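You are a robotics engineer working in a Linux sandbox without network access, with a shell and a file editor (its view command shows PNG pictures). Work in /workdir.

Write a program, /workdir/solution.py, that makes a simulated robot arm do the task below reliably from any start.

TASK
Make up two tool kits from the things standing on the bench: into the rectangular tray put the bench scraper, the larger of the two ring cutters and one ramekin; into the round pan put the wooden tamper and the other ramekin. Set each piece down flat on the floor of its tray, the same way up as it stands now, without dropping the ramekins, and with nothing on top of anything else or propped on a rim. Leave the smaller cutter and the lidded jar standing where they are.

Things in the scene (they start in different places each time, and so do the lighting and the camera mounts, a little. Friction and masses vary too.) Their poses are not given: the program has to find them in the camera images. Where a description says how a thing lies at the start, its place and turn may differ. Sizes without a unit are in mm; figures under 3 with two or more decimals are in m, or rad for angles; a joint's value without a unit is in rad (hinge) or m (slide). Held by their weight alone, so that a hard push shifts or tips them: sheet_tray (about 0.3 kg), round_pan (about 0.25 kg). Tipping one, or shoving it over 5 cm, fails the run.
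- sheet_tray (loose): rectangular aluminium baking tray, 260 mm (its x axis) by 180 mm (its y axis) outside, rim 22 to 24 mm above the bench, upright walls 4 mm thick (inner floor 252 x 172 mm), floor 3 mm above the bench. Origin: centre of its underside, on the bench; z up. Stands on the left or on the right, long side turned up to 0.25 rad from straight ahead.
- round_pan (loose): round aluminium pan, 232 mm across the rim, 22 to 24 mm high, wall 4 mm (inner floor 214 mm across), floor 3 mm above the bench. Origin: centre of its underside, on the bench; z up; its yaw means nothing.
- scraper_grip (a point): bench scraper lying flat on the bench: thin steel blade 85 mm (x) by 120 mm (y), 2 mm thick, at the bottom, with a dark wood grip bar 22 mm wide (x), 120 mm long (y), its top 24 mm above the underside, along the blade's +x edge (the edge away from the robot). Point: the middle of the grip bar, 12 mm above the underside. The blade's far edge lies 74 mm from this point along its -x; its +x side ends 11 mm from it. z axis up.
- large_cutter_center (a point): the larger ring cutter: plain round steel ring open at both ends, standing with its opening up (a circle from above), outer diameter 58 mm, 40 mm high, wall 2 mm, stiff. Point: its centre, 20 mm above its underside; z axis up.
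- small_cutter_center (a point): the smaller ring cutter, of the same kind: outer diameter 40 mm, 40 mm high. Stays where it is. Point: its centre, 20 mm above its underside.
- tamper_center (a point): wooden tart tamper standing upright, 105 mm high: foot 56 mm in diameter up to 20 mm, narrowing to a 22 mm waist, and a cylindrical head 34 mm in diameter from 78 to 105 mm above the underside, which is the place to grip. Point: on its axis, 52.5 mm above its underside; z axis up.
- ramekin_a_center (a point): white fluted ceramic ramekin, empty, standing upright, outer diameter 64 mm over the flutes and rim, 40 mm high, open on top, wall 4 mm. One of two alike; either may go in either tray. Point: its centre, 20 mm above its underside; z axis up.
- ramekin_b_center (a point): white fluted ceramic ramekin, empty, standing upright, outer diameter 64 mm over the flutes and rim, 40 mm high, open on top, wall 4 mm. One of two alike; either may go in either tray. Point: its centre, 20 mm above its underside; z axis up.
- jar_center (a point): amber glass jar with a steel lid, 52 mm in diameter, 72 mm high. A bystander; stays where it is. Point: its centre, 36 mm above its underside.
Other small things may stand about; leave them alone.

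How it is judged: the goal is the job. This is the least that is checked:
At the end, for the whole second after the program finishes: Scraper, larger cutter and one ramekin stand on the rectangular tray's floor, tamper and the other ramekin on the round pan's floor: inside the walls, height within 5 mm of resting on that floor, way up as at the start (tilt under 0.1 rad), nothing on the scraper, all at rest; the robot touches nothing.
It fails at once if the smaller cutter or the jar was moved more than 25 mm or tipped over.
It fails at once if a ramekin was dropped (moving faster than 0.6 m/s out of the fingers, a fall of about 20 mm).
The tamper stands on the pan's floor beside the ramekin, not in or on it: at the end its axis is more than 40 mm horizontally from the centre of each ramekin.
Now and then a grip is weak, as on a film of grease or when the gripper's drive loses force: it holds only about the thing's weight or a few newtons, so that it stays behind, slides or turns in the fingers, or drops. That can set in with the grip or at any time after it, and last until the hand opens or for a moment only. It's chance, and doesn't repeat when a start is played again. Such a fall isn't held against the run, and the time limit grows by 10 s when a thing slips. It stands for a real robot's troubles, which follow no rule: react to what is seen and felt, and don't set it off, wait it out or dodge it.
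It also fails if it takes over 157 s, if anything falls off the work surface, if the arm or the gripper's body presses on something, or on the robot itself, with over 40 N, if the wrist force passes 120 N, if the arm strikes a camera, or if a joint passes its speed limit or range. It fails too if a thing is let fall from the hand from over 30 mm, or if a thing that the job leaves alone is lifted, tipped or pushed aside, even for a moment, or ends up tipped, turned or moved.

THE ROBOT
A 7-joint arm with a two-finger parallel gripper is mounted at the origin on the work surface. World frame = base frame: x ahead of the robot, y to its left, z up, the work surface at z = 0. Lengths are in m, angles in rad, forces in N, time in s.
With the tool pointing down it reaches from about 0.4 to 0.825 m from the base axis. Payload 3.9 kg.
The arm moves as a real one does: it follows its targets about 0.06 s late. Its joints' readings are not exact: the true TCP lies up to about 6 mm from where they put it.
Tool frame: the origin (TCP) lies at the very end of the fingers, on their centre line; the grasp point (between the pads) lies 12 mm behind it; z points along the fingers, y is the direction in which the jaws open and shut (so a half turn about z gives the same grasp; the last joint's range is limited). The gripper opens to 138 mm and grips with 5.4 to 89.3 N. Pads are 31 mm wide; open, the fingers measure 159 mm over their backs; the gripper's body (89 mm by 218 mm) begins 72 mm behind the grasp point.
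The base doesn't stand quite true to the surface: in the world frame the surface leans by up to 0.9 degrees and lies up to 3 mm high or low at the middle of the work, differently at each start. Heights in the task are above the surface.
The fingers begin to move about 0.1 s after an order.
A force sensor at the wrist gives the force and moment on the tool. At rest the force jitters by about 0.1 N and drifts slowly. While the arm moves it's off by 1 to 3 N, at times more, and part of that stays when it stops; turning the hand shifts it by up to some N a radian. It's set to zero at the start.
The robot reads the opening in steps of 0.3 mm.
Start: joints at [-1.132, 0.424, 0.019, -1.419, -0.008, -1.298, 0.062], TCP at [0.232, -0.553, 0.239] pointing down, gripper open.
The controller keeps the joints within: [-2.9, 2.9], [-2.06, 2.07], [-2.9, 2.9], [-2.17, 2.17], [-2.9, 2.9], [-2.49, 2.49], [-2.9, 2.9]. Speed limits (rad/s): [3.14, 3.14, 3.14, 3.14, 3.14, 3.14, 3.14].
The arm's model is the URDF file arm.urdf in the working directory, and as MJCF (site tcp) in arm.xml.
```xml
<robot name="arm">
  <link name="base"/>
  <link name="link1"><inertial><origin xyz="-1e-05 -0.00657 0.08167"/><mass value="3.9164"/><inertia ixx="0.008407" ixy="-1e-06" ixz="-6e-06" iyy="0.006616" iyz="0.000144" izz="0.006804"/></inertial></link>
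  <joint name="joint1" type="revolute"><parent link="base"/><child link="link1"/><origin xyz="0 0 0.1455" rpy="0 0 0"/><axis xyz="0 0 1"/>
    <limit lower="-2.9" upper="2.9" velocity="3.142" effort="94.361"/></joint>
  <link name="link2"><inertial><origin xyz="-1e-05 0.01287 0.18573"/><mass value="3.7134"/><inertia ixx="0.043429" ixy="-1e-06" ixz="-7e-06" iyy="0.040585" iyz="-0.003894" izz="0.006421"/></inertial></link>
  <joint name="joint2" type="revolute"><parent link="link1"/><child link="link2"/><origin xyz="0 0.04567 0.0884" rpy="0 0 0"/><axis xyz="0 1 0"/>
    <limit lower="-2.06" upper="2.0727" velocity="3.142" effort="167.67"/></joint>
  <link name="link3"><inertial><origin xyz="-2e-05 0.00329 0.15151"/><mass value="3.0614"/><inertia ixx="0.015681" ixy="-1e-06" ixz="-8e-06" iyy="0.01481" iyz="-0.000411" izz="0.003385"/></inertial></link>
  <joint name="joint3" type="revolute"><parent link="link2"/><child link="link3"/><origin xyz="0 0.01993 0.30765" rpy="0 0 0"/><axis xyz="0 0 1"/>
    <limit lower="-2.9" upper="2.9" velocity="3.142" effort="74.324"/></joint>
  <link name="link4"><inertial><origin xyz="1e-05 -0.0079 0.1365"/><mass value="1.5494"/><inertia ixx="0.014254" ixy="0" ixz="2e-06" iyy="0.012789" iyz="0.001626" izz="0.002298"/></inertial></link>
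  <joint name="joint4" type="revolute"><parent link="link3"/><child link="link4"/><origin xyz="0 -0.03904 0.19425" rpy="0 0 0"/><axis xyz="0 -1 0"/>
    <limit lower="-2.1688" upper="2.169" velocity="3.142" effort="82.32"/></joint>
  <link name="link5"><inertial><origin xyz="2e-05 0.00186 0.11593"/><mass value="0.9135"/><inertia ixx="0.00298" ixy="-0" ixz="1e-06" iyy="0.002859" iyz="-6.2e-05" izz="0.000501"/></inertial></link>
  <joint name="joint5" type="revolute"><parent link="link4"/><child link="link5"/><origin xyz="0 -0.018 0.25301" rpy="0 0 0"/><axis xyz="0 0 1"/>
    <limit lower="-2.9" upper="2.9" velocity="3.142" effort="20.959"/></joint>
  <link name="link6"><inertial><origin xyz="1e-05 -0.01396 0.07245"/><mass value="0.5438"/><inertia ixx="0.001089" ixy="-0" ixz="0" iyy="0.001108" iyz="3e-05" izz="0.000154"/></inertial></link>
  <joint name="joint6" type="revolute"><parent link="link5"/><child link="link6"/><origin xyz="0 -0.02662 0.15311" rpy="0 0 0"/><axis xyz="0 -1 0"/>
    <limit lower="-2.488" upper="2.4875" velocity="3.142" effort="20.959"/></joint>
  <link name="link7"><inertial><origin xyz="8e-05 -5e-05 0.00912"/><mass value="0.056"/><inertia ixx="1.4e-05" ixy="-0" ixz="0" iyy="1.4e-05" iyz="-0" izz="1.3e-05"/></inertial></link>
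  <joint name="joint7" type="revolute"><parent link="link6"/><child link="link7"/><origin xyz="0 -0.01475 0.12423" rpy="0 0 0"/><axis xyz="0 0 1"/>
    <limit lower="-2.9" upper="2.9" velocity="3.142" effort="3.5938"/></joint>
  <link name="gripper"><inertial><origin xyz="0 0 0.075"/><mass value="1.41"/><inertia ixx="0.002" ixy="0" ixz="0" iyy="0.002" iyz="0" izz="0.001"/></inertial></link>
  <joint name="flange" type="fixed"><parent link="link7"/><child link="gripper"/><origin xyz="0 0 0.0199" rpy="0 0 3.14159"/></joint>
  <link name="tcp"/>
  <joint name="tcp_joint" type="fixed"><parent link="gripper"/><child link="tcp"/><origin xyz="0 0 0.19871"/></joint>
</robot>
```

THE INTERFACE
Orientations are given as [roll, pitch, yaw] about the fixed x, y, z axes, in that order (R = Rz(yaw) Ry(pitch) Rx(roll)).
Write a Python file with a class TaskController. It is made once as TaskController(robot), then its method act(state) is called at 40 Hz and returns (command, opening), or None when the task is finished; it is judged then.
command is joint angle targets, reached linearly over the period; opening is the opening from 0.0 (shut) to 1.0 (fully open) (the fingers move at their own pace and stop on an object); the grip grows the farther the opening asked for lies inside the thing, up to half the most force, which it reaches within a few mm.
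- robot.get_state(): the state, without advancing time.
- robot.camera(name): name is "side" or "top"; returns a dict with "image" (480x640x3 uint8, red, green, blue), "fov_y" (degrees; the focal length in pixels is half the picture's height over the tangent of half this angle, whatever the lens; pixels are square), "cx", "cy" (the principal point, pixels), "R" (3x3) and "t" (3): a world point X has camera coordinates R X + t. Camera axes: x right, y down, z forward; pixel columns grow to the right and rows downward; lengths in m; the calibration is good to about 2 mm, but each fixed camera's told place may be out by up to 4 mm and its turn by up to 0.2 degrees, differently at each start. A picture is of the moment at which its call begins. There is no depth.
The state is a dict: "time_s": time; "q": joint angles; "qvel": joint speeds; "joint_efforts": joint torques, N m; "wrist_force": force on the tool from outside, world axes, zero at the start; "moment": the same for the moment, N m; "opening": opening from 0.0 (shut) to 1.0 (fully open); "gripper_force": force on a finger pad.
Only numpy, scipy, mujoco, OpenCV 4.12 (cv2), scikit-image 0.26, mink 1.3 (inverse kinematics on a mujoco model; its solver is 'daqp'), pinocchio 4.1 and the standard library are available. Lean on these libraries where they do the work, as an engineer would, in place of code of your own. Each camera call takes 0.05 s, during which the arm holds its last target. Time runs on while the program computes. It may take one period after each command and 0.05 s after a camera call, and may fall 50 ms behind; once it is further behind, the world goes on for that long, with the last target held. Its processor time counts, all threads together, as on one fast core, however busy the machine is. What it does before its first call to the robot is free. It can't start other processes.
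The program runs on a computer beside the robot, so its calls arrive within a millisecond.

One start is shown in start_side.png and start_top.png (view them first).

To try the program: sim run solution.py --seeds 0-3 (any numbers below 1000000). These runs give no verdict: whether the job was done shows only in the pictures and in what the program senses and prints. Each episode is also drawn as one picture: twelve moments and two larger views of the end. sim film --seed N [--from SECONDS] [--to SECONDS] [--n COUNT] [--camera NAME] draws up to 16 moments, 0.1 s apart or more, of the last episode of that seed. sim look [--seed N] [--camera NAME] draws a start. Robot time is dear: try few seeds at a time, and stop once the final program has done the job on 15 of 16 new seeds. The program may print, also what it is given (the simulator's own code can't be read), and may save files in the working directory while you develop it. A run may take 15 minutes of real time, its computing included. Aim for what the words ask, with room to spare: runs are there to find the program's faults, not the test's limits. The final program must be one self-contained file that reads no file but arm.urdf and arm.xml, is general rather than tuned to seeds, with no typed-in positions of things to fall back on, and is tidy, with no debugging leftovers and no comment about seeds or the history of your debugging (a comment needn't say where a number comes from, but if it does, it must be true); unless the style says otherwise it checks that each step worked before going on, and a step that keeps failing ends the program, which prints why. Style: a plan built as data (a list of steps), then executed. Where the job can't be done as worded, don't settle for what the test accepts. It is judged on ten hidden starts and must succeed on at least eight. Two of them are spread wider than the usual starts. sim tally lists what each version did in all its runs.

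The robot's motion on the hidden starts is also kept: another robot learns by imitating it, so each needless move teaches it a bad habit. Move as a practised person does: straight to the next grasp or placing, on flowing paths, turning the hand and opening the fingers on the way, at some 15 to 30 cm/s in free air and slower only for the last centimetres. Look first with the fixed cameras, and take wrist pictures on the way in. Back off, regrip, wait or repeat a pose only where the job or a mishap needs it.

```bash
cd /workdir; ls -la; cat arm.xml; sim --help; nproc
```

View /workdir/start_side.png

View /workdir/start_top.png

```text
total 800
drwxr-xr-x  3 agent agent   4096 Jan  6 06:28 .
drwxr-xr-x 23 root  root    4096 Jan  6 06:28 ..
-rw-r--r--  1 agent agent   3475 Jan  1  1970 arm.urdf
-rw-r--r--  1 agent agent   2416 Jan  1  1970 arm.xml
drwxr-xr-x  2 agent agent   4096 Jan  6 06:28 pics
-rw-r--r--  1 agent agent 379570 Jan  1  1970 start_side.png
-rw-r--r--  1 agent agent 416543 Jan  1  1970 start_top.png
<mujoco model="arm">
  <compiler angle="radian" eulerseq="XYZ"/>
  <worldbody>
    <body name="link1" pos="0 0 0.1455" euler="0 0 0">
      <joint name="joint1" axis="0 0 1" range="-2.9 2.9" armature="0.532"/>
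      <inertial pos="-1e-05 -0.00657 0.08167" mass="3.9164" fullinertia="0.008407 0.006616 0.006804 -1e-06 -6e-06 0.000144"/>
      <body name="link2" pos="0 0.04567 0.0884" euler="0 0 0">
        <joint name="joint2" axis="0 1 0" range="-2.06 2.0727" armature="0.952"/>
        <inertial pos="-1e-05 0.01287 0.18573" mass="3.7134" fullinertia="0.043429 0.040585 0.006421 -1e-06 -7e-06 -0.003894"/>
        <body name="link3" pos="0 0.01993 0.30765" euler="0 0 0">
          <joint name="joint3" axis="0 0 1" range="-2.9 2.9" armature="0.232"/>
          <inertial pos="-2e-05 0.00329 0.15151" mass="3.0614" fullinertia="0.015681 0.01481 0.003385 -1e-06 -8e-06 -0.000411"/>
          <body name="link4" pos="0 -0.03904 0.19425" euler="0 0 0">
            <joint name="joint4" axis="0 -1 0" range="-2.1688 2.169" armature="0.246"/>
            <inertial pos="1e-05 -0.0079 0.1365" mass="1.5494" fullinertia="0.014254 0.012789 0.002298 0 2e-06 0.001626"/>
            <body name="link5" pos="0 -0.018 0.25301" euler="0 0 0">
              <joint name="joint5" axis="0 0 1" range="-2.9 2.9" armature="0.0391"/>
              <inertial pos="2e-05 0.00186 0.11593" mass="0.9135" fullinertia="0.00298 0.002859 0.000501 -0 1e-06 -6.2e-05"/>
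              <body name="link6" pos="0 -0.02662 0.15311" euler="0 0 0">
                <joint name="joint6" axis="0 -1 0" range="-2.488 2.4875" armature="0.0385"/>
                <inertial pos="1e-05 -0.01396 0.07245" mass="0.5438" fullinertia="0.001089 0.001108 0.000154 -0 0 3e-05"/>
                <body name="link7" pos="0 -0.01475 0.12423" euler="0 0 0">
                  <joint name="joint7" axis="0 0 1" range="-2.9 2.9" armature="0.00528"/>
                  <inertial pos="8e-05 -5e-05 0.00912" mass="0.056" fullinertia="1.4e-05 1.4e-05 1.3e-05 -0 0 -0"/>
                  <body name="gripper" pos="0 0 0.0199" euler="0 0 3.14159">
                    <inertial pos="0 0 0.075" mass="1.41" diaginertia="0.002 0.002 0.001"/>
                    <site name="tcp" pos="0 0 0.19871"/>
                  </body>
                </body>
              </body>
            </body>
          </body>
        </body>
      </body>
    </body>
  </worldbody>
</mujoco>usage: sim [-h] {run,look,film,tally} ...

positional arguments:
  {run,look,film,tally}

options:
  -h, --help            show this help message and exit
4
```

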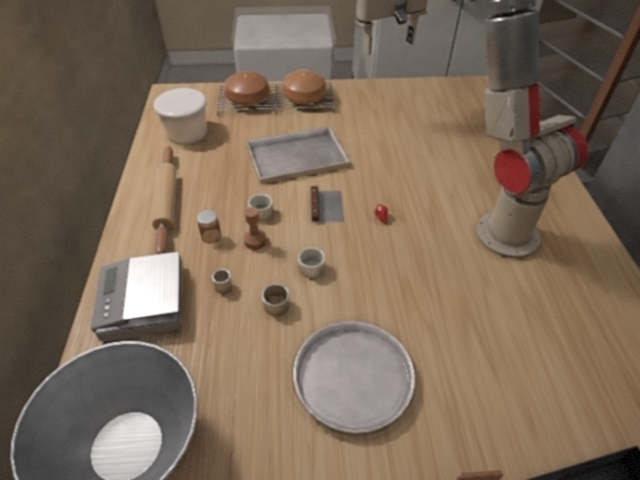

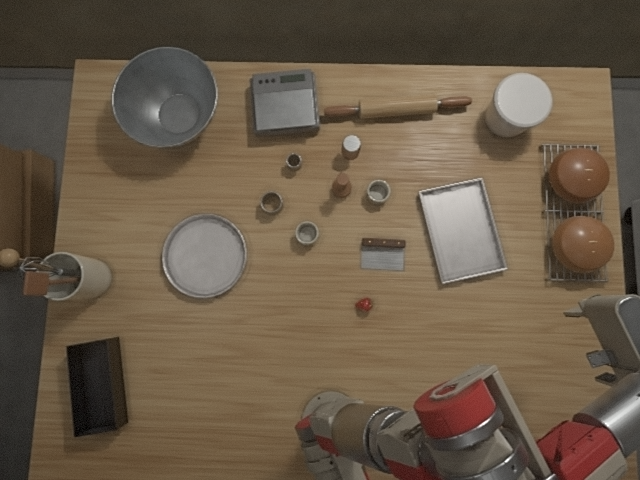

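```bash
cd /workdir; sim run --help; sim look --help; sim film --help; sim tally; ls pics; time sim look --seed 1; ls -R pics
```

```text
usage: sim run [-h] [--seeds SEEDS] [--film] program

positional arguments:
  program

options:
  -h, --help     show this help message and exit
  --seeds SEEDS
  --film
usage: sim look [-h] [--seed SEED] [--camera CAMERA]

options:
  -h, --help       show this help message and exit
  --seed SEED
  --camera CAMERA
usage: sim film [-h] [--seed SEED] [--from START] [--to STOP] [--n N]
                [--camera CAMERA]

options:
  -h, --help       show this help message and exit
  --seed SEED
  --from START
  --to STOP
  --n N
  --camera CAMERA
no runs yet
picture: /workdir/pics/look_1.png
pics:
look_1.png

real	0m2.672s
user	0m0.037s
sys	0m0.007s
```

View /workdir/pics/look_1.png

```bash
cd /workdir; sim look --seed 2 --camera top; python -c "
import cv2,glob
for f in glob.glob('pics/*'): print(f,cv2.imread(f).shape)"
```

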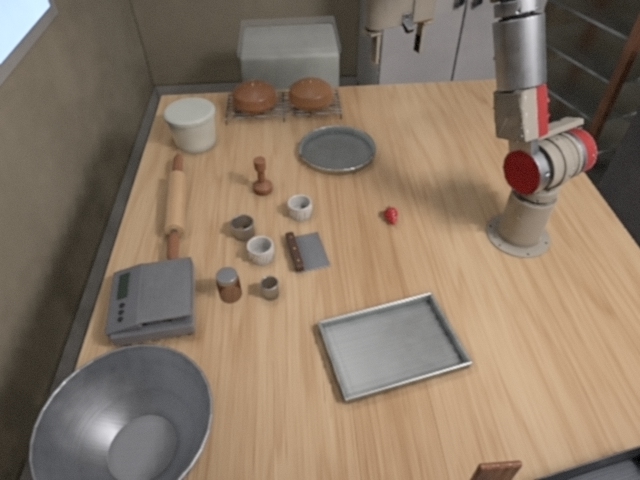

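```text
picture: /workdir/pics/look_2.png
pics/look_1.png (480, 640, 3)
pics/look_2.png (480, 640, 3)
```

```bash
cd /workdir; mkdir -p data dev; cat > dev/capture.py <<'E'
import pickle, glob, hashlib
class TaskController:
    def __init__(s, robot): s.r=robot
    def act(s, st):
        d={'state':st,'shots':[{n:s.r.camera(n) for n in('top','side')} for _ in range(2)]}
        h=hashlib.md5(d['shots'][0]['top']['image'].tobytes()).hexdigest()[:6]
        pickle.dump(d,open('/workdir/data/cap_%s.pkl'%h,'wb'))
        print('CAP',h,{k:v for k,v in d['shots'][0]['top'].items() if k!='image'},{k:v for k,v in d['shots'][0]['side'].items() if k!='image'},st)
        return None
E
time sim run dev/capture.py --seeds 0-3; ls data pics
```

```text
seed 0: ran (1.5 s)
  peaks (forces smoothed over 0.04 s; joint_speed as a share of its limit): {'wrist_N': 0.17, 'joint_speed': 0.0}
  printed:
    CAP 1e6f25 {'fov_y': 58.230914981684876, 'cx': 320.88144235433407, 'cy': 236.68025882250396, 'R': array([[-0.00589628, -0.99996268, -0.00631496],
           [-0.98826542,  0.00679097, -0.15259535],
           [ 0.15263254,  0.00534111, -0.98826858]]), 't': array([0.01160609, 0.51044064, 1.12735782])} {'fov_y': 52.427912528855565, 'cx': 317.6857493676101, 'cy': 235.4821604255027, 'R': array([[-0.99934927,  0.03285443,  0.01488667],
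           [ 0.01288789,  0.71071683, -0.70336014],
           [-0.03368871, -0.70271059, -0.71067777]]), 't': array([0.5072905 , 0.03189369, 1.21094811])} {'time_s': 0.0, 'q': array([-1.12777121,  0.42434928,  0.02616577, -1.42803522, -0.00325767,
           -1.29523242,  0.06001665]), 'qvel': array([ 0.0029374 , -0.0024384 , -0.00120584, -0.00372739,  0.00113462,
            0.00088442, -0.00116601]), 'joint_efforts': array([-8.70536346e-01, -4.20010971e+01, -1.00126483e+00,  1.22170143e+01,
           -9.32719264e-01,  7.99690055e-02,  1.01668384e-02]), 'wrist_force': array([0., 0., 0.]), 'moment': array([-0.00263777, -0.00170621, -0.00396763]), 'gripper_force': 0.0, 'opening': 0.999767408053496}
seed 1: ran (1.5 s)
  peaks (forces smoothed over 0.04 s; joint_speed as a share of its limit): {'wrist_N': 3.04, 'joint_speed': 0.02}
  printed:
    CAP 32a9d8 {'fov_y': 58.230914981684876, 'cx': 320.88144235433407, 'cy': 236.68025882250396, 'R': array([[-0.02003014, -0.99979813, -0.00157566],
           [-0.98861874,  0.02004115, -0.14910174],
           [ 0.14910322, -0.0014288 , -0.9888206 ]]), 't': array([0.03144846, 0.50897899, 1.15111288])} {'fov_y': 52.427912528855565, 'cx': 317.6857493676101, 'cy': 235.4821604255027, 'R': array([[-0.99774959,  0.0669642 , -0.00339833],
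           [ 0.04987895,  0.70740373, -0.70504756],
           [-0.04480895, -0.70363042, -0.70915188]]), 't': array([0.50343155, 0.00177497, 1.23519585])} {'time_s': 0.0, 'q': array([-1.13727608,  0.43340102,  0.02567564, -1.42744144, -0.00581782,
           -1.29549984,  0.06377373]), 'qvel': array([-0.00056729, -0.03414484, -0.00515174,  0.02252697, -0.01072597,
            0.02615989,  0.00287361]), 'joint_efforts': array([ 3.80496421e-01, -2.81696095e+01, -1.30755644e+00,  1.20608149e+01,
           -7.21930544e-01, -2.47480964e-01,  1.01533000e-02]), 'wrist_force': array([0., 0., 0.]), 'moment': array([ 0.00391529, -0.00895801,  0.00265032]), 'gripper_force': 0.0, 'opening': 0.999767408053496}
seed 2: ran (1.5 s)
  peaks (forces smoothed over 0.04 s; joint_speed as a share of its limit): {'wrist_N': 0.9, 'joint_speed': 0.01}
  printed:
    CAP 213cbb {'fov_y': 58.230914981684876, 'cx': 320.88144235433407, 'cy': 236.68025882250396, 'R': array([[ 0.01472262, -0.9997406 ,  0.01737769],
           [-0.98722356, -0.01729163, -0.15840026],
           [ 0.15865966, -0.0148236 , -0.98722205]]), 't': array([0.00128615, 0.51225617, 1.14783584])} {'fov_y': 52.427912528855565, 'cx': 317.6857493676101, 'cy': 235.4821604255027, 'R': array([[-9.99776816e-01,  2.11121801e-02,  7.71226585e-04],
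           [ 1.46389775e-02,  7.18632318e-01, -6.95236141e-01],
           [-1.52321790e-02, -6.95069685e-01, -7.18780991e-01]]), 't': array([0.52168932, 0.03046287, 1.23672606])} {'time_s': 0.0, 'q': array([-1.12795687,  0.42429832,  0.02595522, -1.41975921, -0.00335791,
           -1.29567615,  0.05886786]), 'qvel': array([-1.60267286e-02, -6.36108878e-04,  2.73471379e-05, -7.26004822e-04,
           -8.94663773e-03, -1.42041094e-03, -2.02655899e-03]), 'joint_efforts': array([-2.45833891e-01, -4.20733077e+01, -1.72704756e+00,  1.94700904e+01,
           -9.79336749e-01, -3.49160790e-02, -1.71368697e-03]), 'wrist_force': array([0., 0., 0.]), 'moment': array([ 0.00098605,  0.00514431, -0.00280178]), 'gripper_force': 0.0, 'opening': 0.999767408053496}
seed 3: ran (1.5 s)
  peaks (forces smoothed over 0.04 s; joint_speed as a share of its limit): {'wrist_N': 1.45, 'joint_speed': 0.01}
  printed:
    CAP 28d5c4 {'fov_y': 58.230914981684876, 'cx': 320.88144235433407, 'cy': 236.68025882250396, 'R': array([[ 0.02332516, -0.99965237, -0.01229125],
           [-0.98965412, -0.02134742, -0.14187676],
           [ 0.14156506,  0.01547338, -0.98980802]]), 't': array([0.02501214, 0.4909228 , 1.15346149])} {'fov_y': 52.427912528855565, 'cx': 317.6857493676101, 'cy': 235.4821604255027, 'R': array([[-0.99940675,  0.03351768, -0.0079197 ],
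           [ 0.02883484,  0.68856523, -0.72460091],
           [-0.01883372, -0.7243994 , -0.68912321]]), 't': array([0.49231276, 0.0373244 , 1.21382041])} {'time_s': 0.0, 'q': array([-1.12793147,  0.43383703,  0.02607129, -1.42031877, -0.00372295,
           -1.29522452,  0.05963682]), 'qvel': array([-0.01141938, -0.01073726,  0.00491511,  0.0210245 ,  0.01249729,
           -0.03519116,  0.00690348]), 'joint_efforts': array([-5.89687430e-01, -2.87488186e+01, -1.22653548e+00,  1.98894767e+01,
           -8.39377976e-01, -1.40446362e-01,  1.20895402e-02]), 'wrist_force': array([0., 0., 0.]), 'moment': array([-0.0026058 , -0.00362253, -0.00553948]), 'gripper_force': 0.0, 'opening': 0.999767408053496}
4 run
data:
cap_1e6f25.pkl
cap_213cbb.pkl
cap_28d5c4.pkl
cap_32a9d8.pkl

pics:
look_1.png
look_2.png

real	0m5.672s
user	0m0.035s
sys	0m0.002s
```

```bash
cd /workdir; sim run dev/capture.py --seeds 4-23 | grep -E "^seed|CAP" | cut -c1-16 | paste - - | awk '{print $2,$NF,$(NF-1),$(NF-2)}' > data/map.txt; cat data/map.txt; sim tally
```

```text
4: { 3794ee CAP
5: { 716a92 CAP
6: { 241f3f CAP
7: { 0951de CAP
8: { 8de430 CAP
9: { 259e4e CAP
10: { f6e5bd CAP
11: { c48f85 CAP
12: { 83dbd3 CAP
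13: { 0cc224 CAP
14: { 65a84f CAP
15: { 926551 CAP
16: { 5b6ce3 CAP
17: { 1f1871 CAP
18: { da9711 CAP
19: { caade0 CAP
20: { 1c0b02 CAP
21: { 2dc175 CAP
22: { 57ec47 CAP
23: { 3b84f4 CAP
version 1, dev/capture.py: 24 runs, on seeds 0-23; peak wrist force 3 N, highest fall 0 mm, largest shift of a thing to be left alone 0 mm
The program as it stands hasn't run.
```

```bash
cd /workdir; (printf "0: x 1e6f25\n1: x 32a9d8\n2: x 213cbb\n3: x 28d5c4\n"; cat data/map.txt) | while read a b c d; do mv data/cap_$c.pkl data/s${a%:}.pkl; done
cat > dev/mont.py <<'E'
import pickle,cv2,numpy as np
for name,(y0,y1,x0,x1) in {'top':(80,350,110,550),'side':(100,460,140,500)}.items():
  for k in range(2):
    ims=[]
    for s in range(12*k,12*k+12):
        im=pickle.load(open(f'data/s{s}.pkl','rb'))['shots'][0][name]['image'][y0:y1,x0:x1,::-1].copy()
        cv2.putText(im,str(s),(5,20),0,.7,(255,255,255),2); ims.append(im)
    n=3 if name=='top' else 4
    cv2.imwrite(f'pics/m_{name}{k}.png',np.vstack([np.hstack(ims[i:i+n]) for i in range(0,12,n)]))
E
python dev/mont.py
```

View /workdir/pics/m_top0.png

View /workdir/pics/m_top1.png

View /workdir/pics/m_side0.png

View /workdir/pics/m_side1.png

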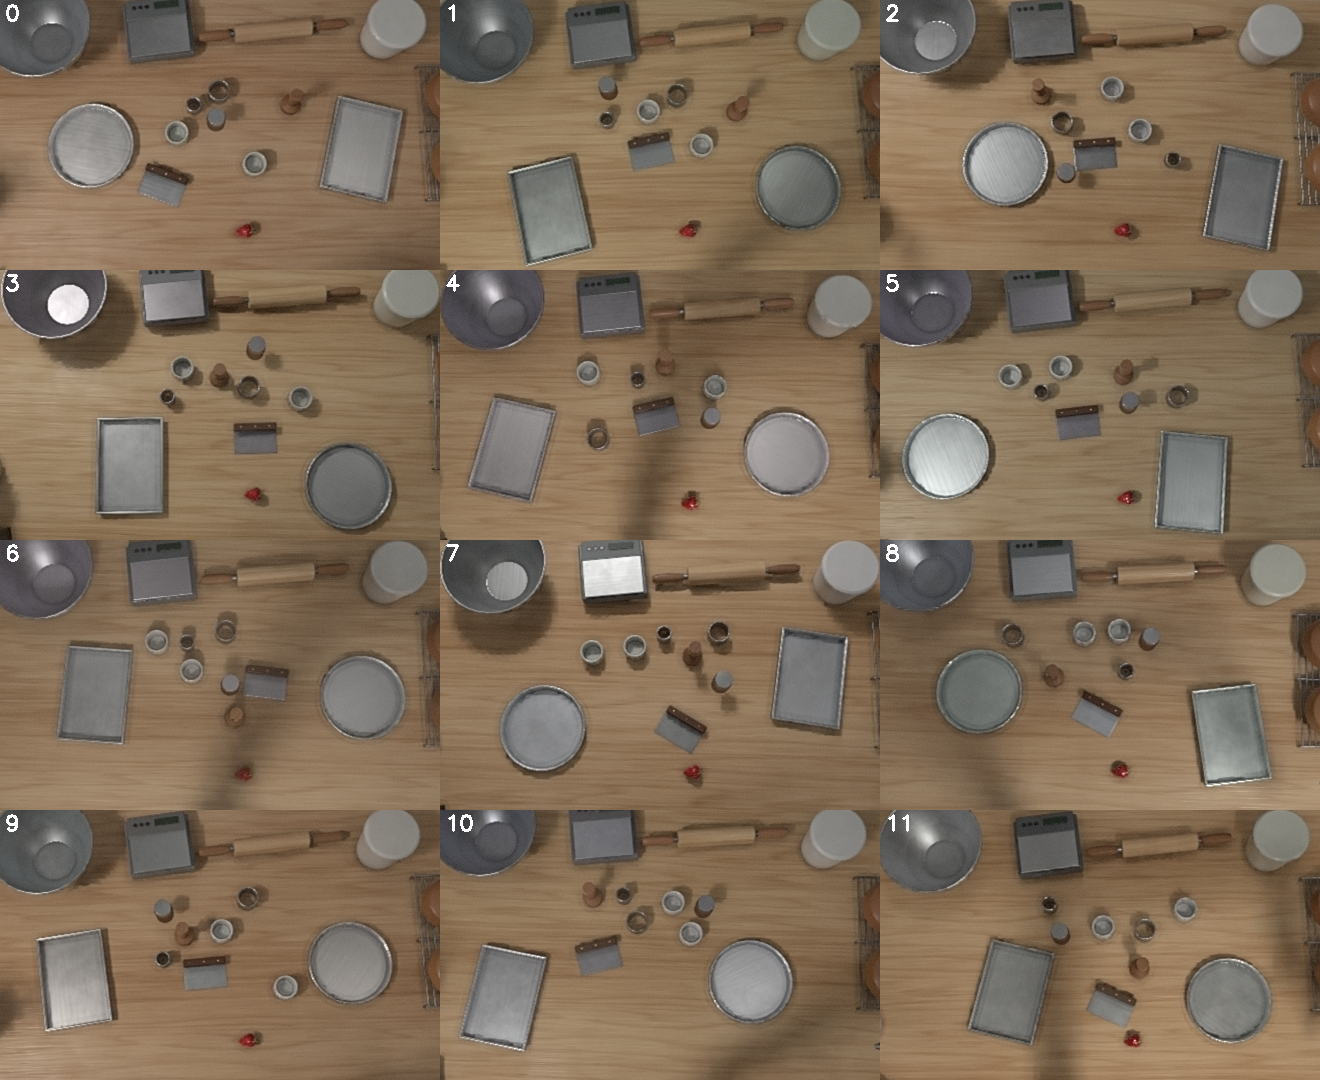

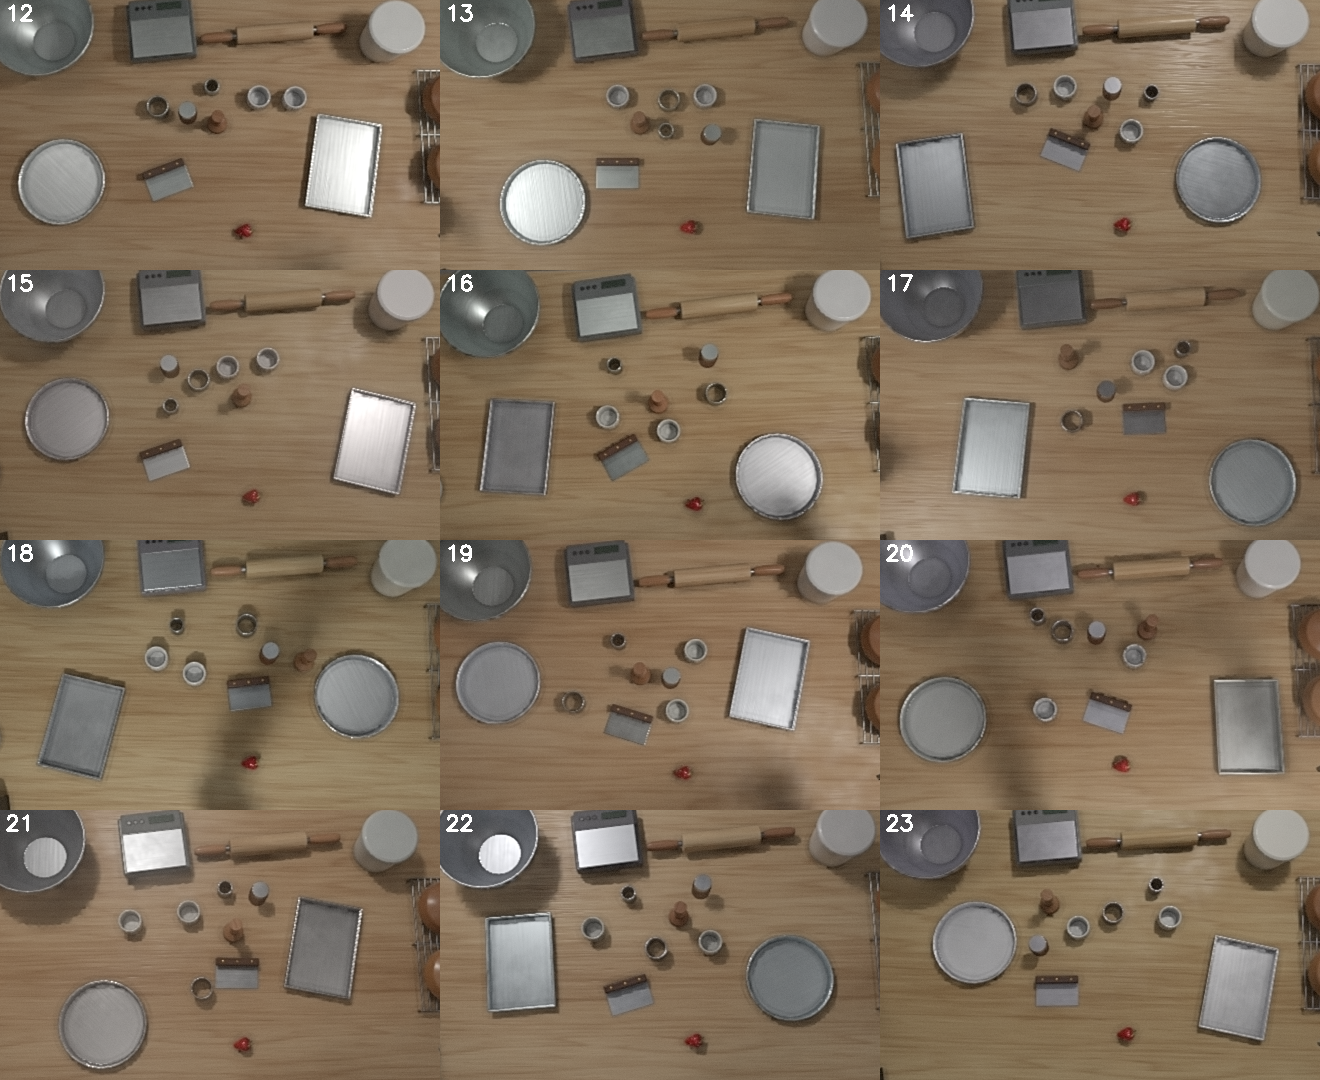

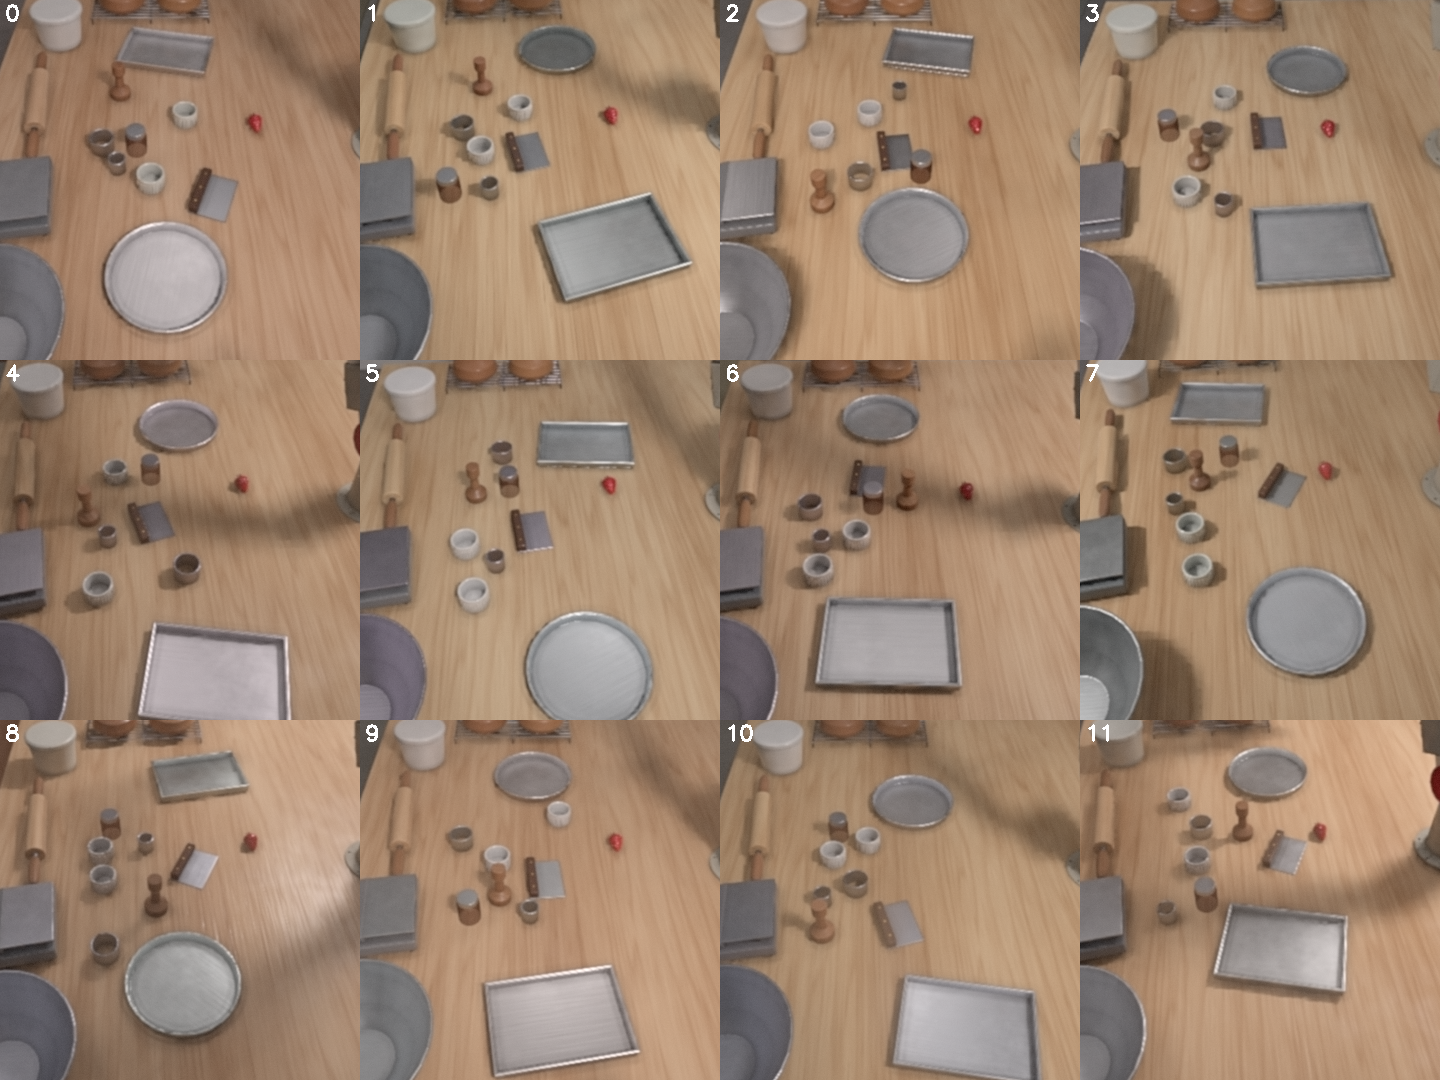

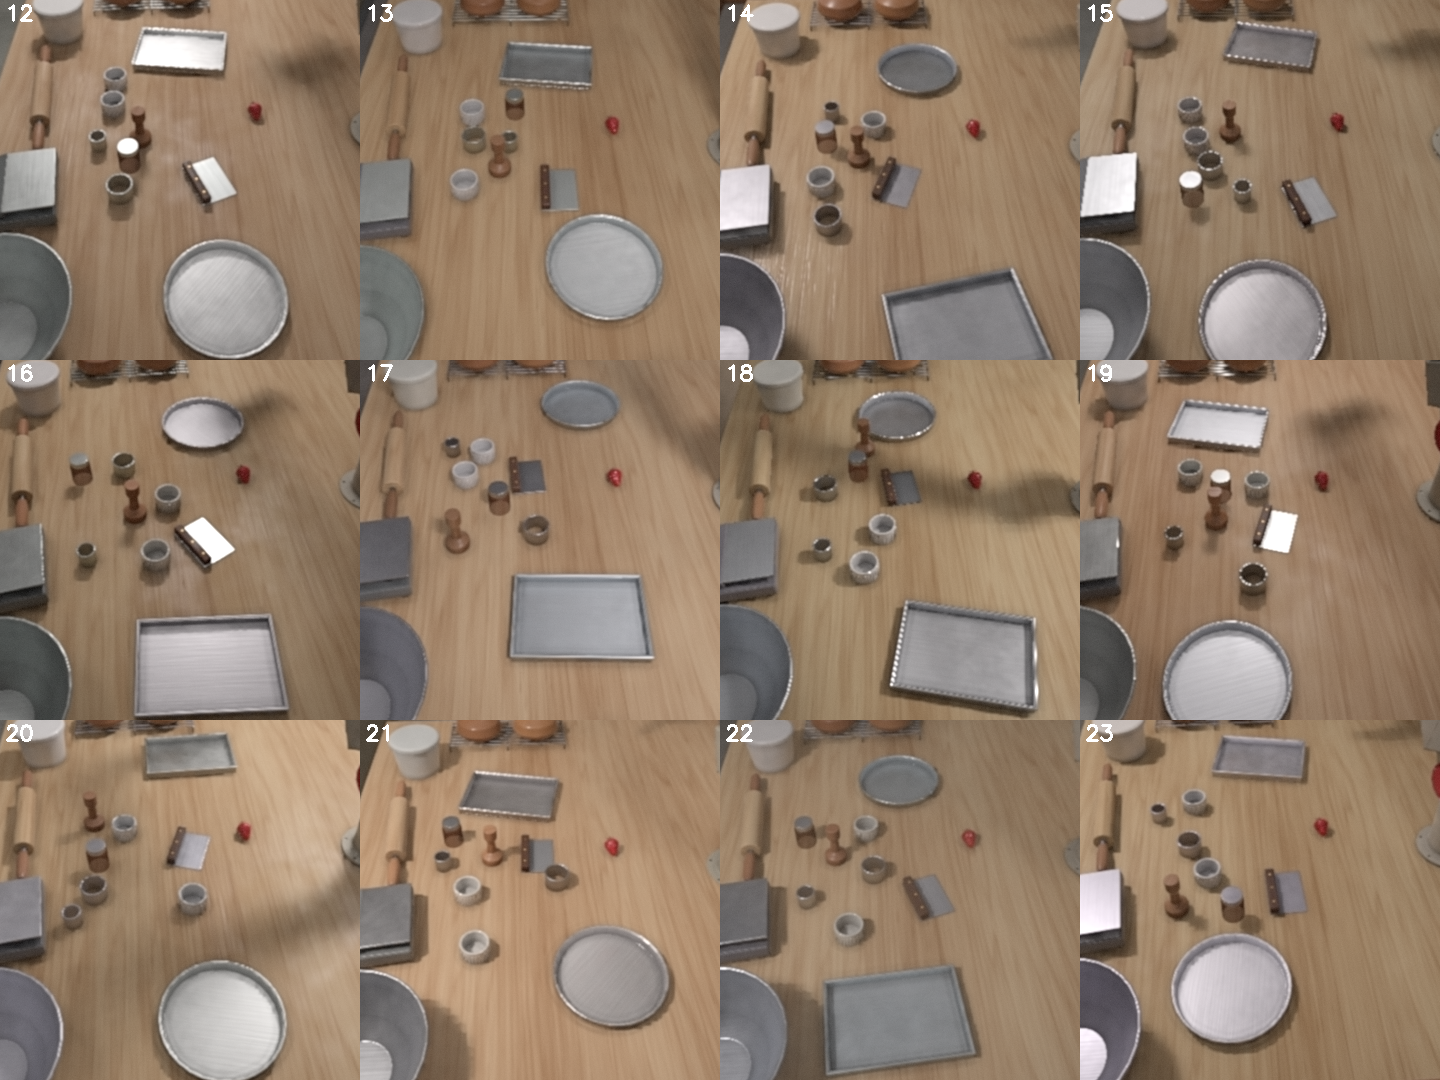

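```bash
cd /workdir; cat > dev/zoom.py <<'E'
import pickle,cv2,numpy as np
rows=[]
for s in (0,3,6,12):
    d=pickle.load(open(f'data/s{s}.pkl','rb'))['shots'][0]
    a=d['top']['image'][140:290,240:440,::-1]; b=d['side']['image'][160:330,190:390,::-1]
    rows.append(np.vstack([cv2.resize(x,None,fx=4,fy=4,interpolation=cv2.INTER_CUBIC) for x in (a,b)]))
cv2.imwrite('pics/z0.png',np.hstack(rows[:2]));cv2.imwrite('pics/z1.png',np.hstack(rows[2:]))
d=pickle.load(open(f'data/s0.pkl','rb'))['shots']
print((d[0]['top']['image'].astype(float)-d[1]['top']['image']).std()/1.41,(d[0]['side']['image'].astype(float)-d[1]['side']['image']).std()/1.41)
for n in('top','side'): c=d[0][n];print(-c['R'].T@c['t'])
E
python dev/zoom.py
```

View /workdir/pics/z0.png

View /workdir/pics/z1.png

```text
2.2687739217437684 1.5539114638303095
[0.33244778 0.00211793 1.19209647]
[0.54734462 0.81161194 0.87547479]
```

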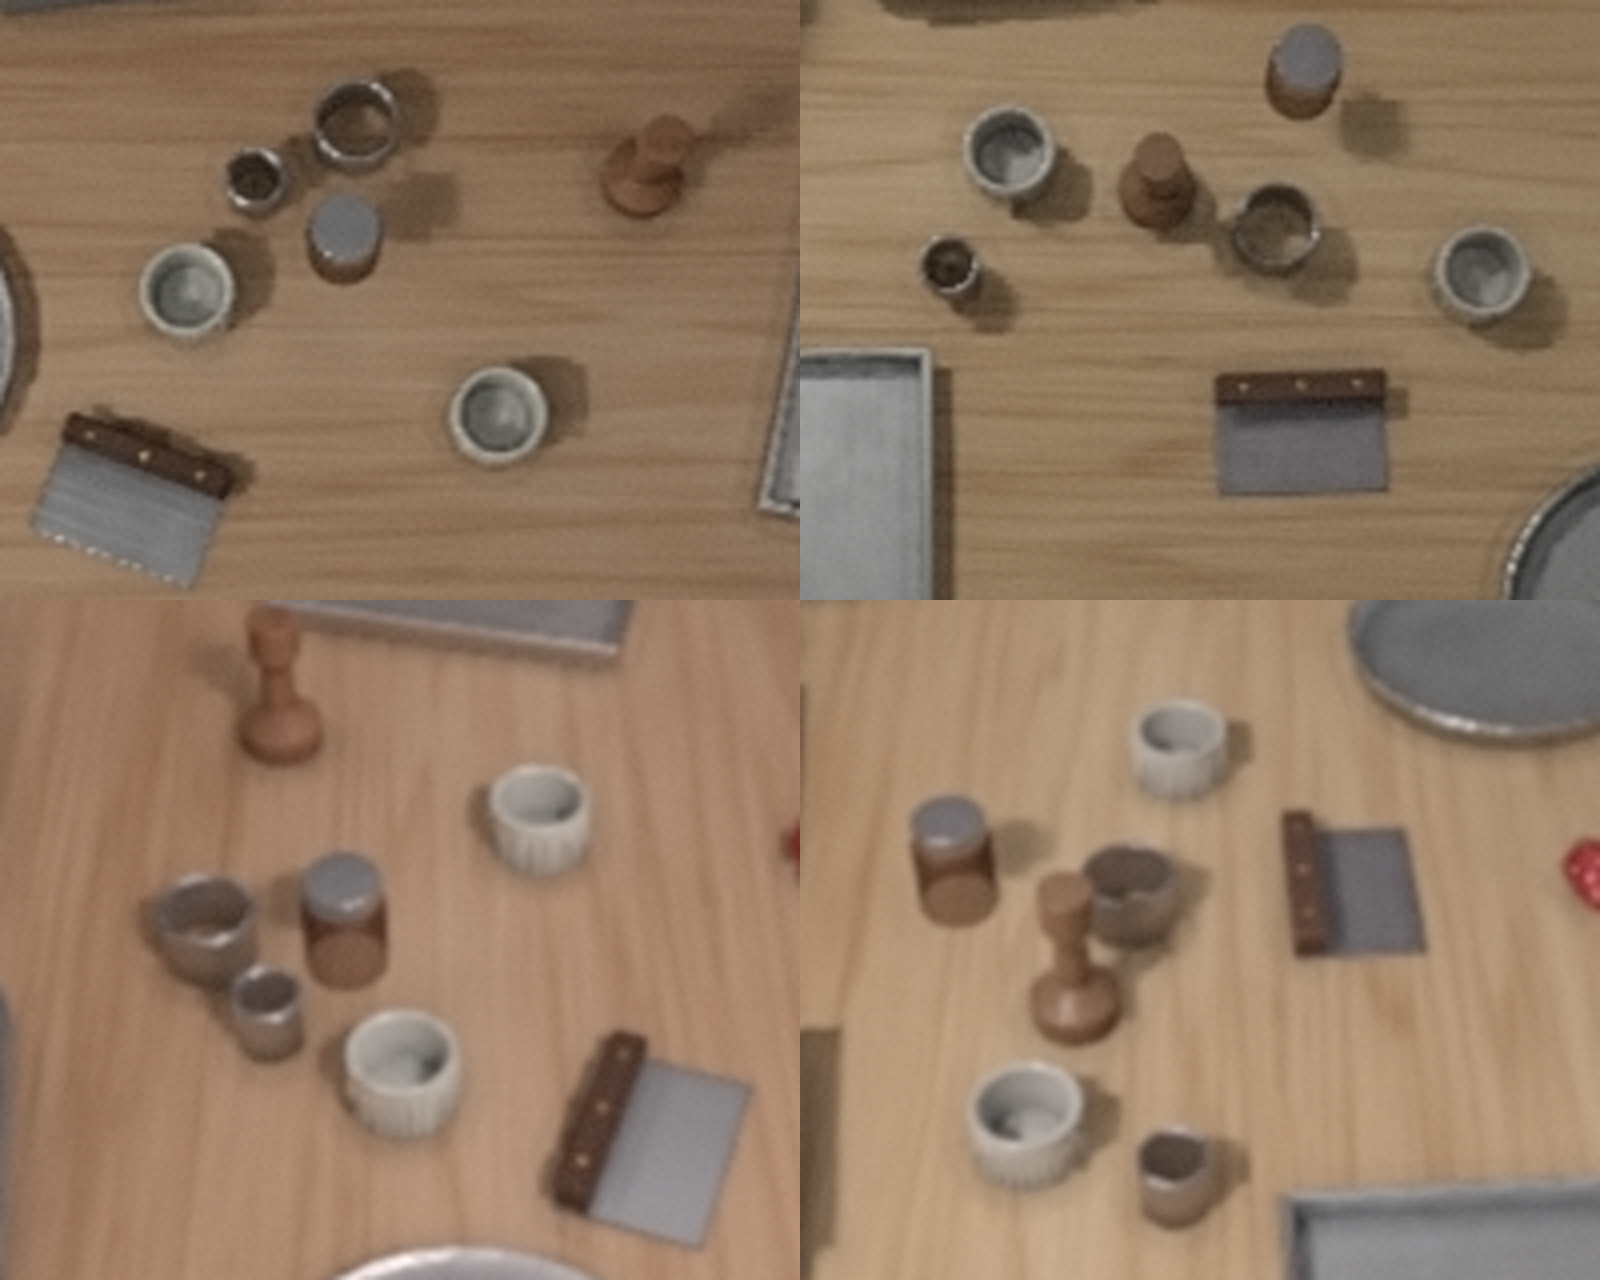

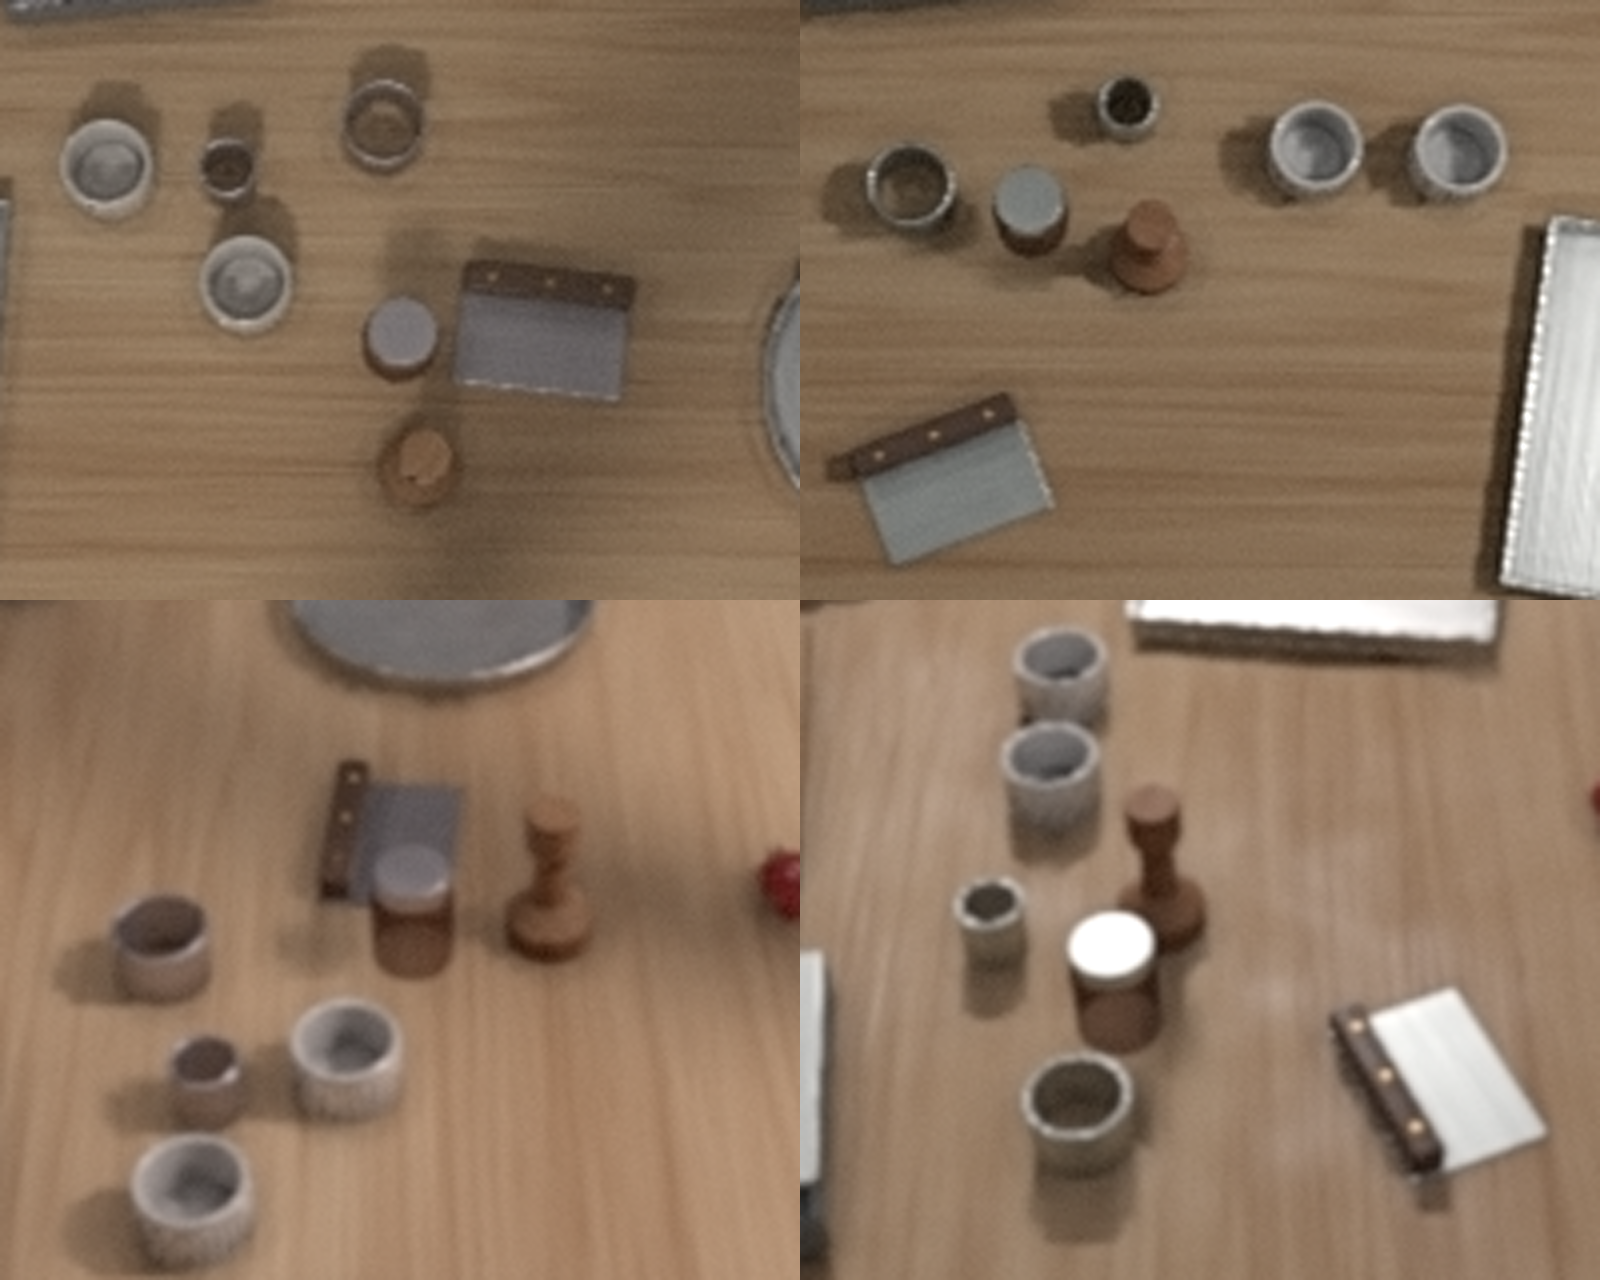

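```bash
cd /workdir; cat > dev/feat.py <<'E'
import pickle,cv2,numpy as np
rows=[]
for s in (0,6,8,18,22):
    d=pickle.load(open(f'data/s{s}.pkl','rb'))['shots'][0]
    row=[]
    for n,sl in(('top',np.s_[130:310,220:440]),('side',np.s_[150:330,180:400])):
        im=cv2.GaussianBlur(d[n]['image'].astype(np.float32),(0,0),.7)[sl]
        l=np.log(im+4); a=l[...,0]-l[...,2]; b=l[...,0]-l[...,1]
        a0,b0=np.median(a),np.median(b); print(s,n,a0,b0)
        row+=[im[...,::-1],np.repeat(((a-a0)*250+128)[...,None],3,2),np.repeat(((b-b0-0.3*(a-a0))*800+128)[...,None],3,2)]
    rows.append(np.hstack(row))
cv2.imwrite('pics/f.png',cv2.resize(np.vstack(rows).clip(0,255).astype(np.uint8),None,fx=1.4,fy=1.4))
# straightness of far bench edge
for s in range(4):
    im=pickle.load(open(f'data/s{s}.pkl','rb'))['shots'][0]['top']['image'].astype(np.float32)
    g=cv2.Sobel(cv2.GaussianBlur(im[...,0],(0,0),1),-1,0,1)
    xs=np.r_[85:110,225:480,560:595]; ys=[]
    for x in xs:
        c=g[40:80,x];i=c[1:-1].argmax()+1;ys.append(40+i+.5*(c[i-1]-c[i+1])/(c[i-1]-2*c[i]+c[i+1]))
    ys=np.array(ys);ok=np.ones(len(xs),bool)
    for t in(5,2,1,.5,.5): p=np.polyfit((xs[ok]-320)/250,ys[ok],2);ok=abs(np.polyval(p,(xs-320)/250)-ys)<t
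    print(p,ok.mean())
E
python dev/feat.py
```

View /workdir/pics/f.png

```text
0 top 0.45071507 0.20964885
0 side 0.43580818 0.2293303
6 top 0.43450856 0.18900108
6 side 0.43332195 0.21242213
8 top 0.44248104 0.19114375
8 side 0.399549 0.2049501
18 top 0.42004943 0.14341855
18 side 0.41587448 0.16681147
22 top 0.39367247 0.1660173
22 side 0.3827157 0.1706891
[ 1.43033288e-02 -4.89799095e-01  6.84306387e+01] 0.9968253968253968
[ 0.32492959 -4.81926332 74.61453727] 0.9365079365079365
[-8.87930910e-03  7.16814372e+00  7.20377423e+01] 0.8984126984126984
[5.47802539e-02 4.16561047e+00 6.31750656e+01] 1.0
```

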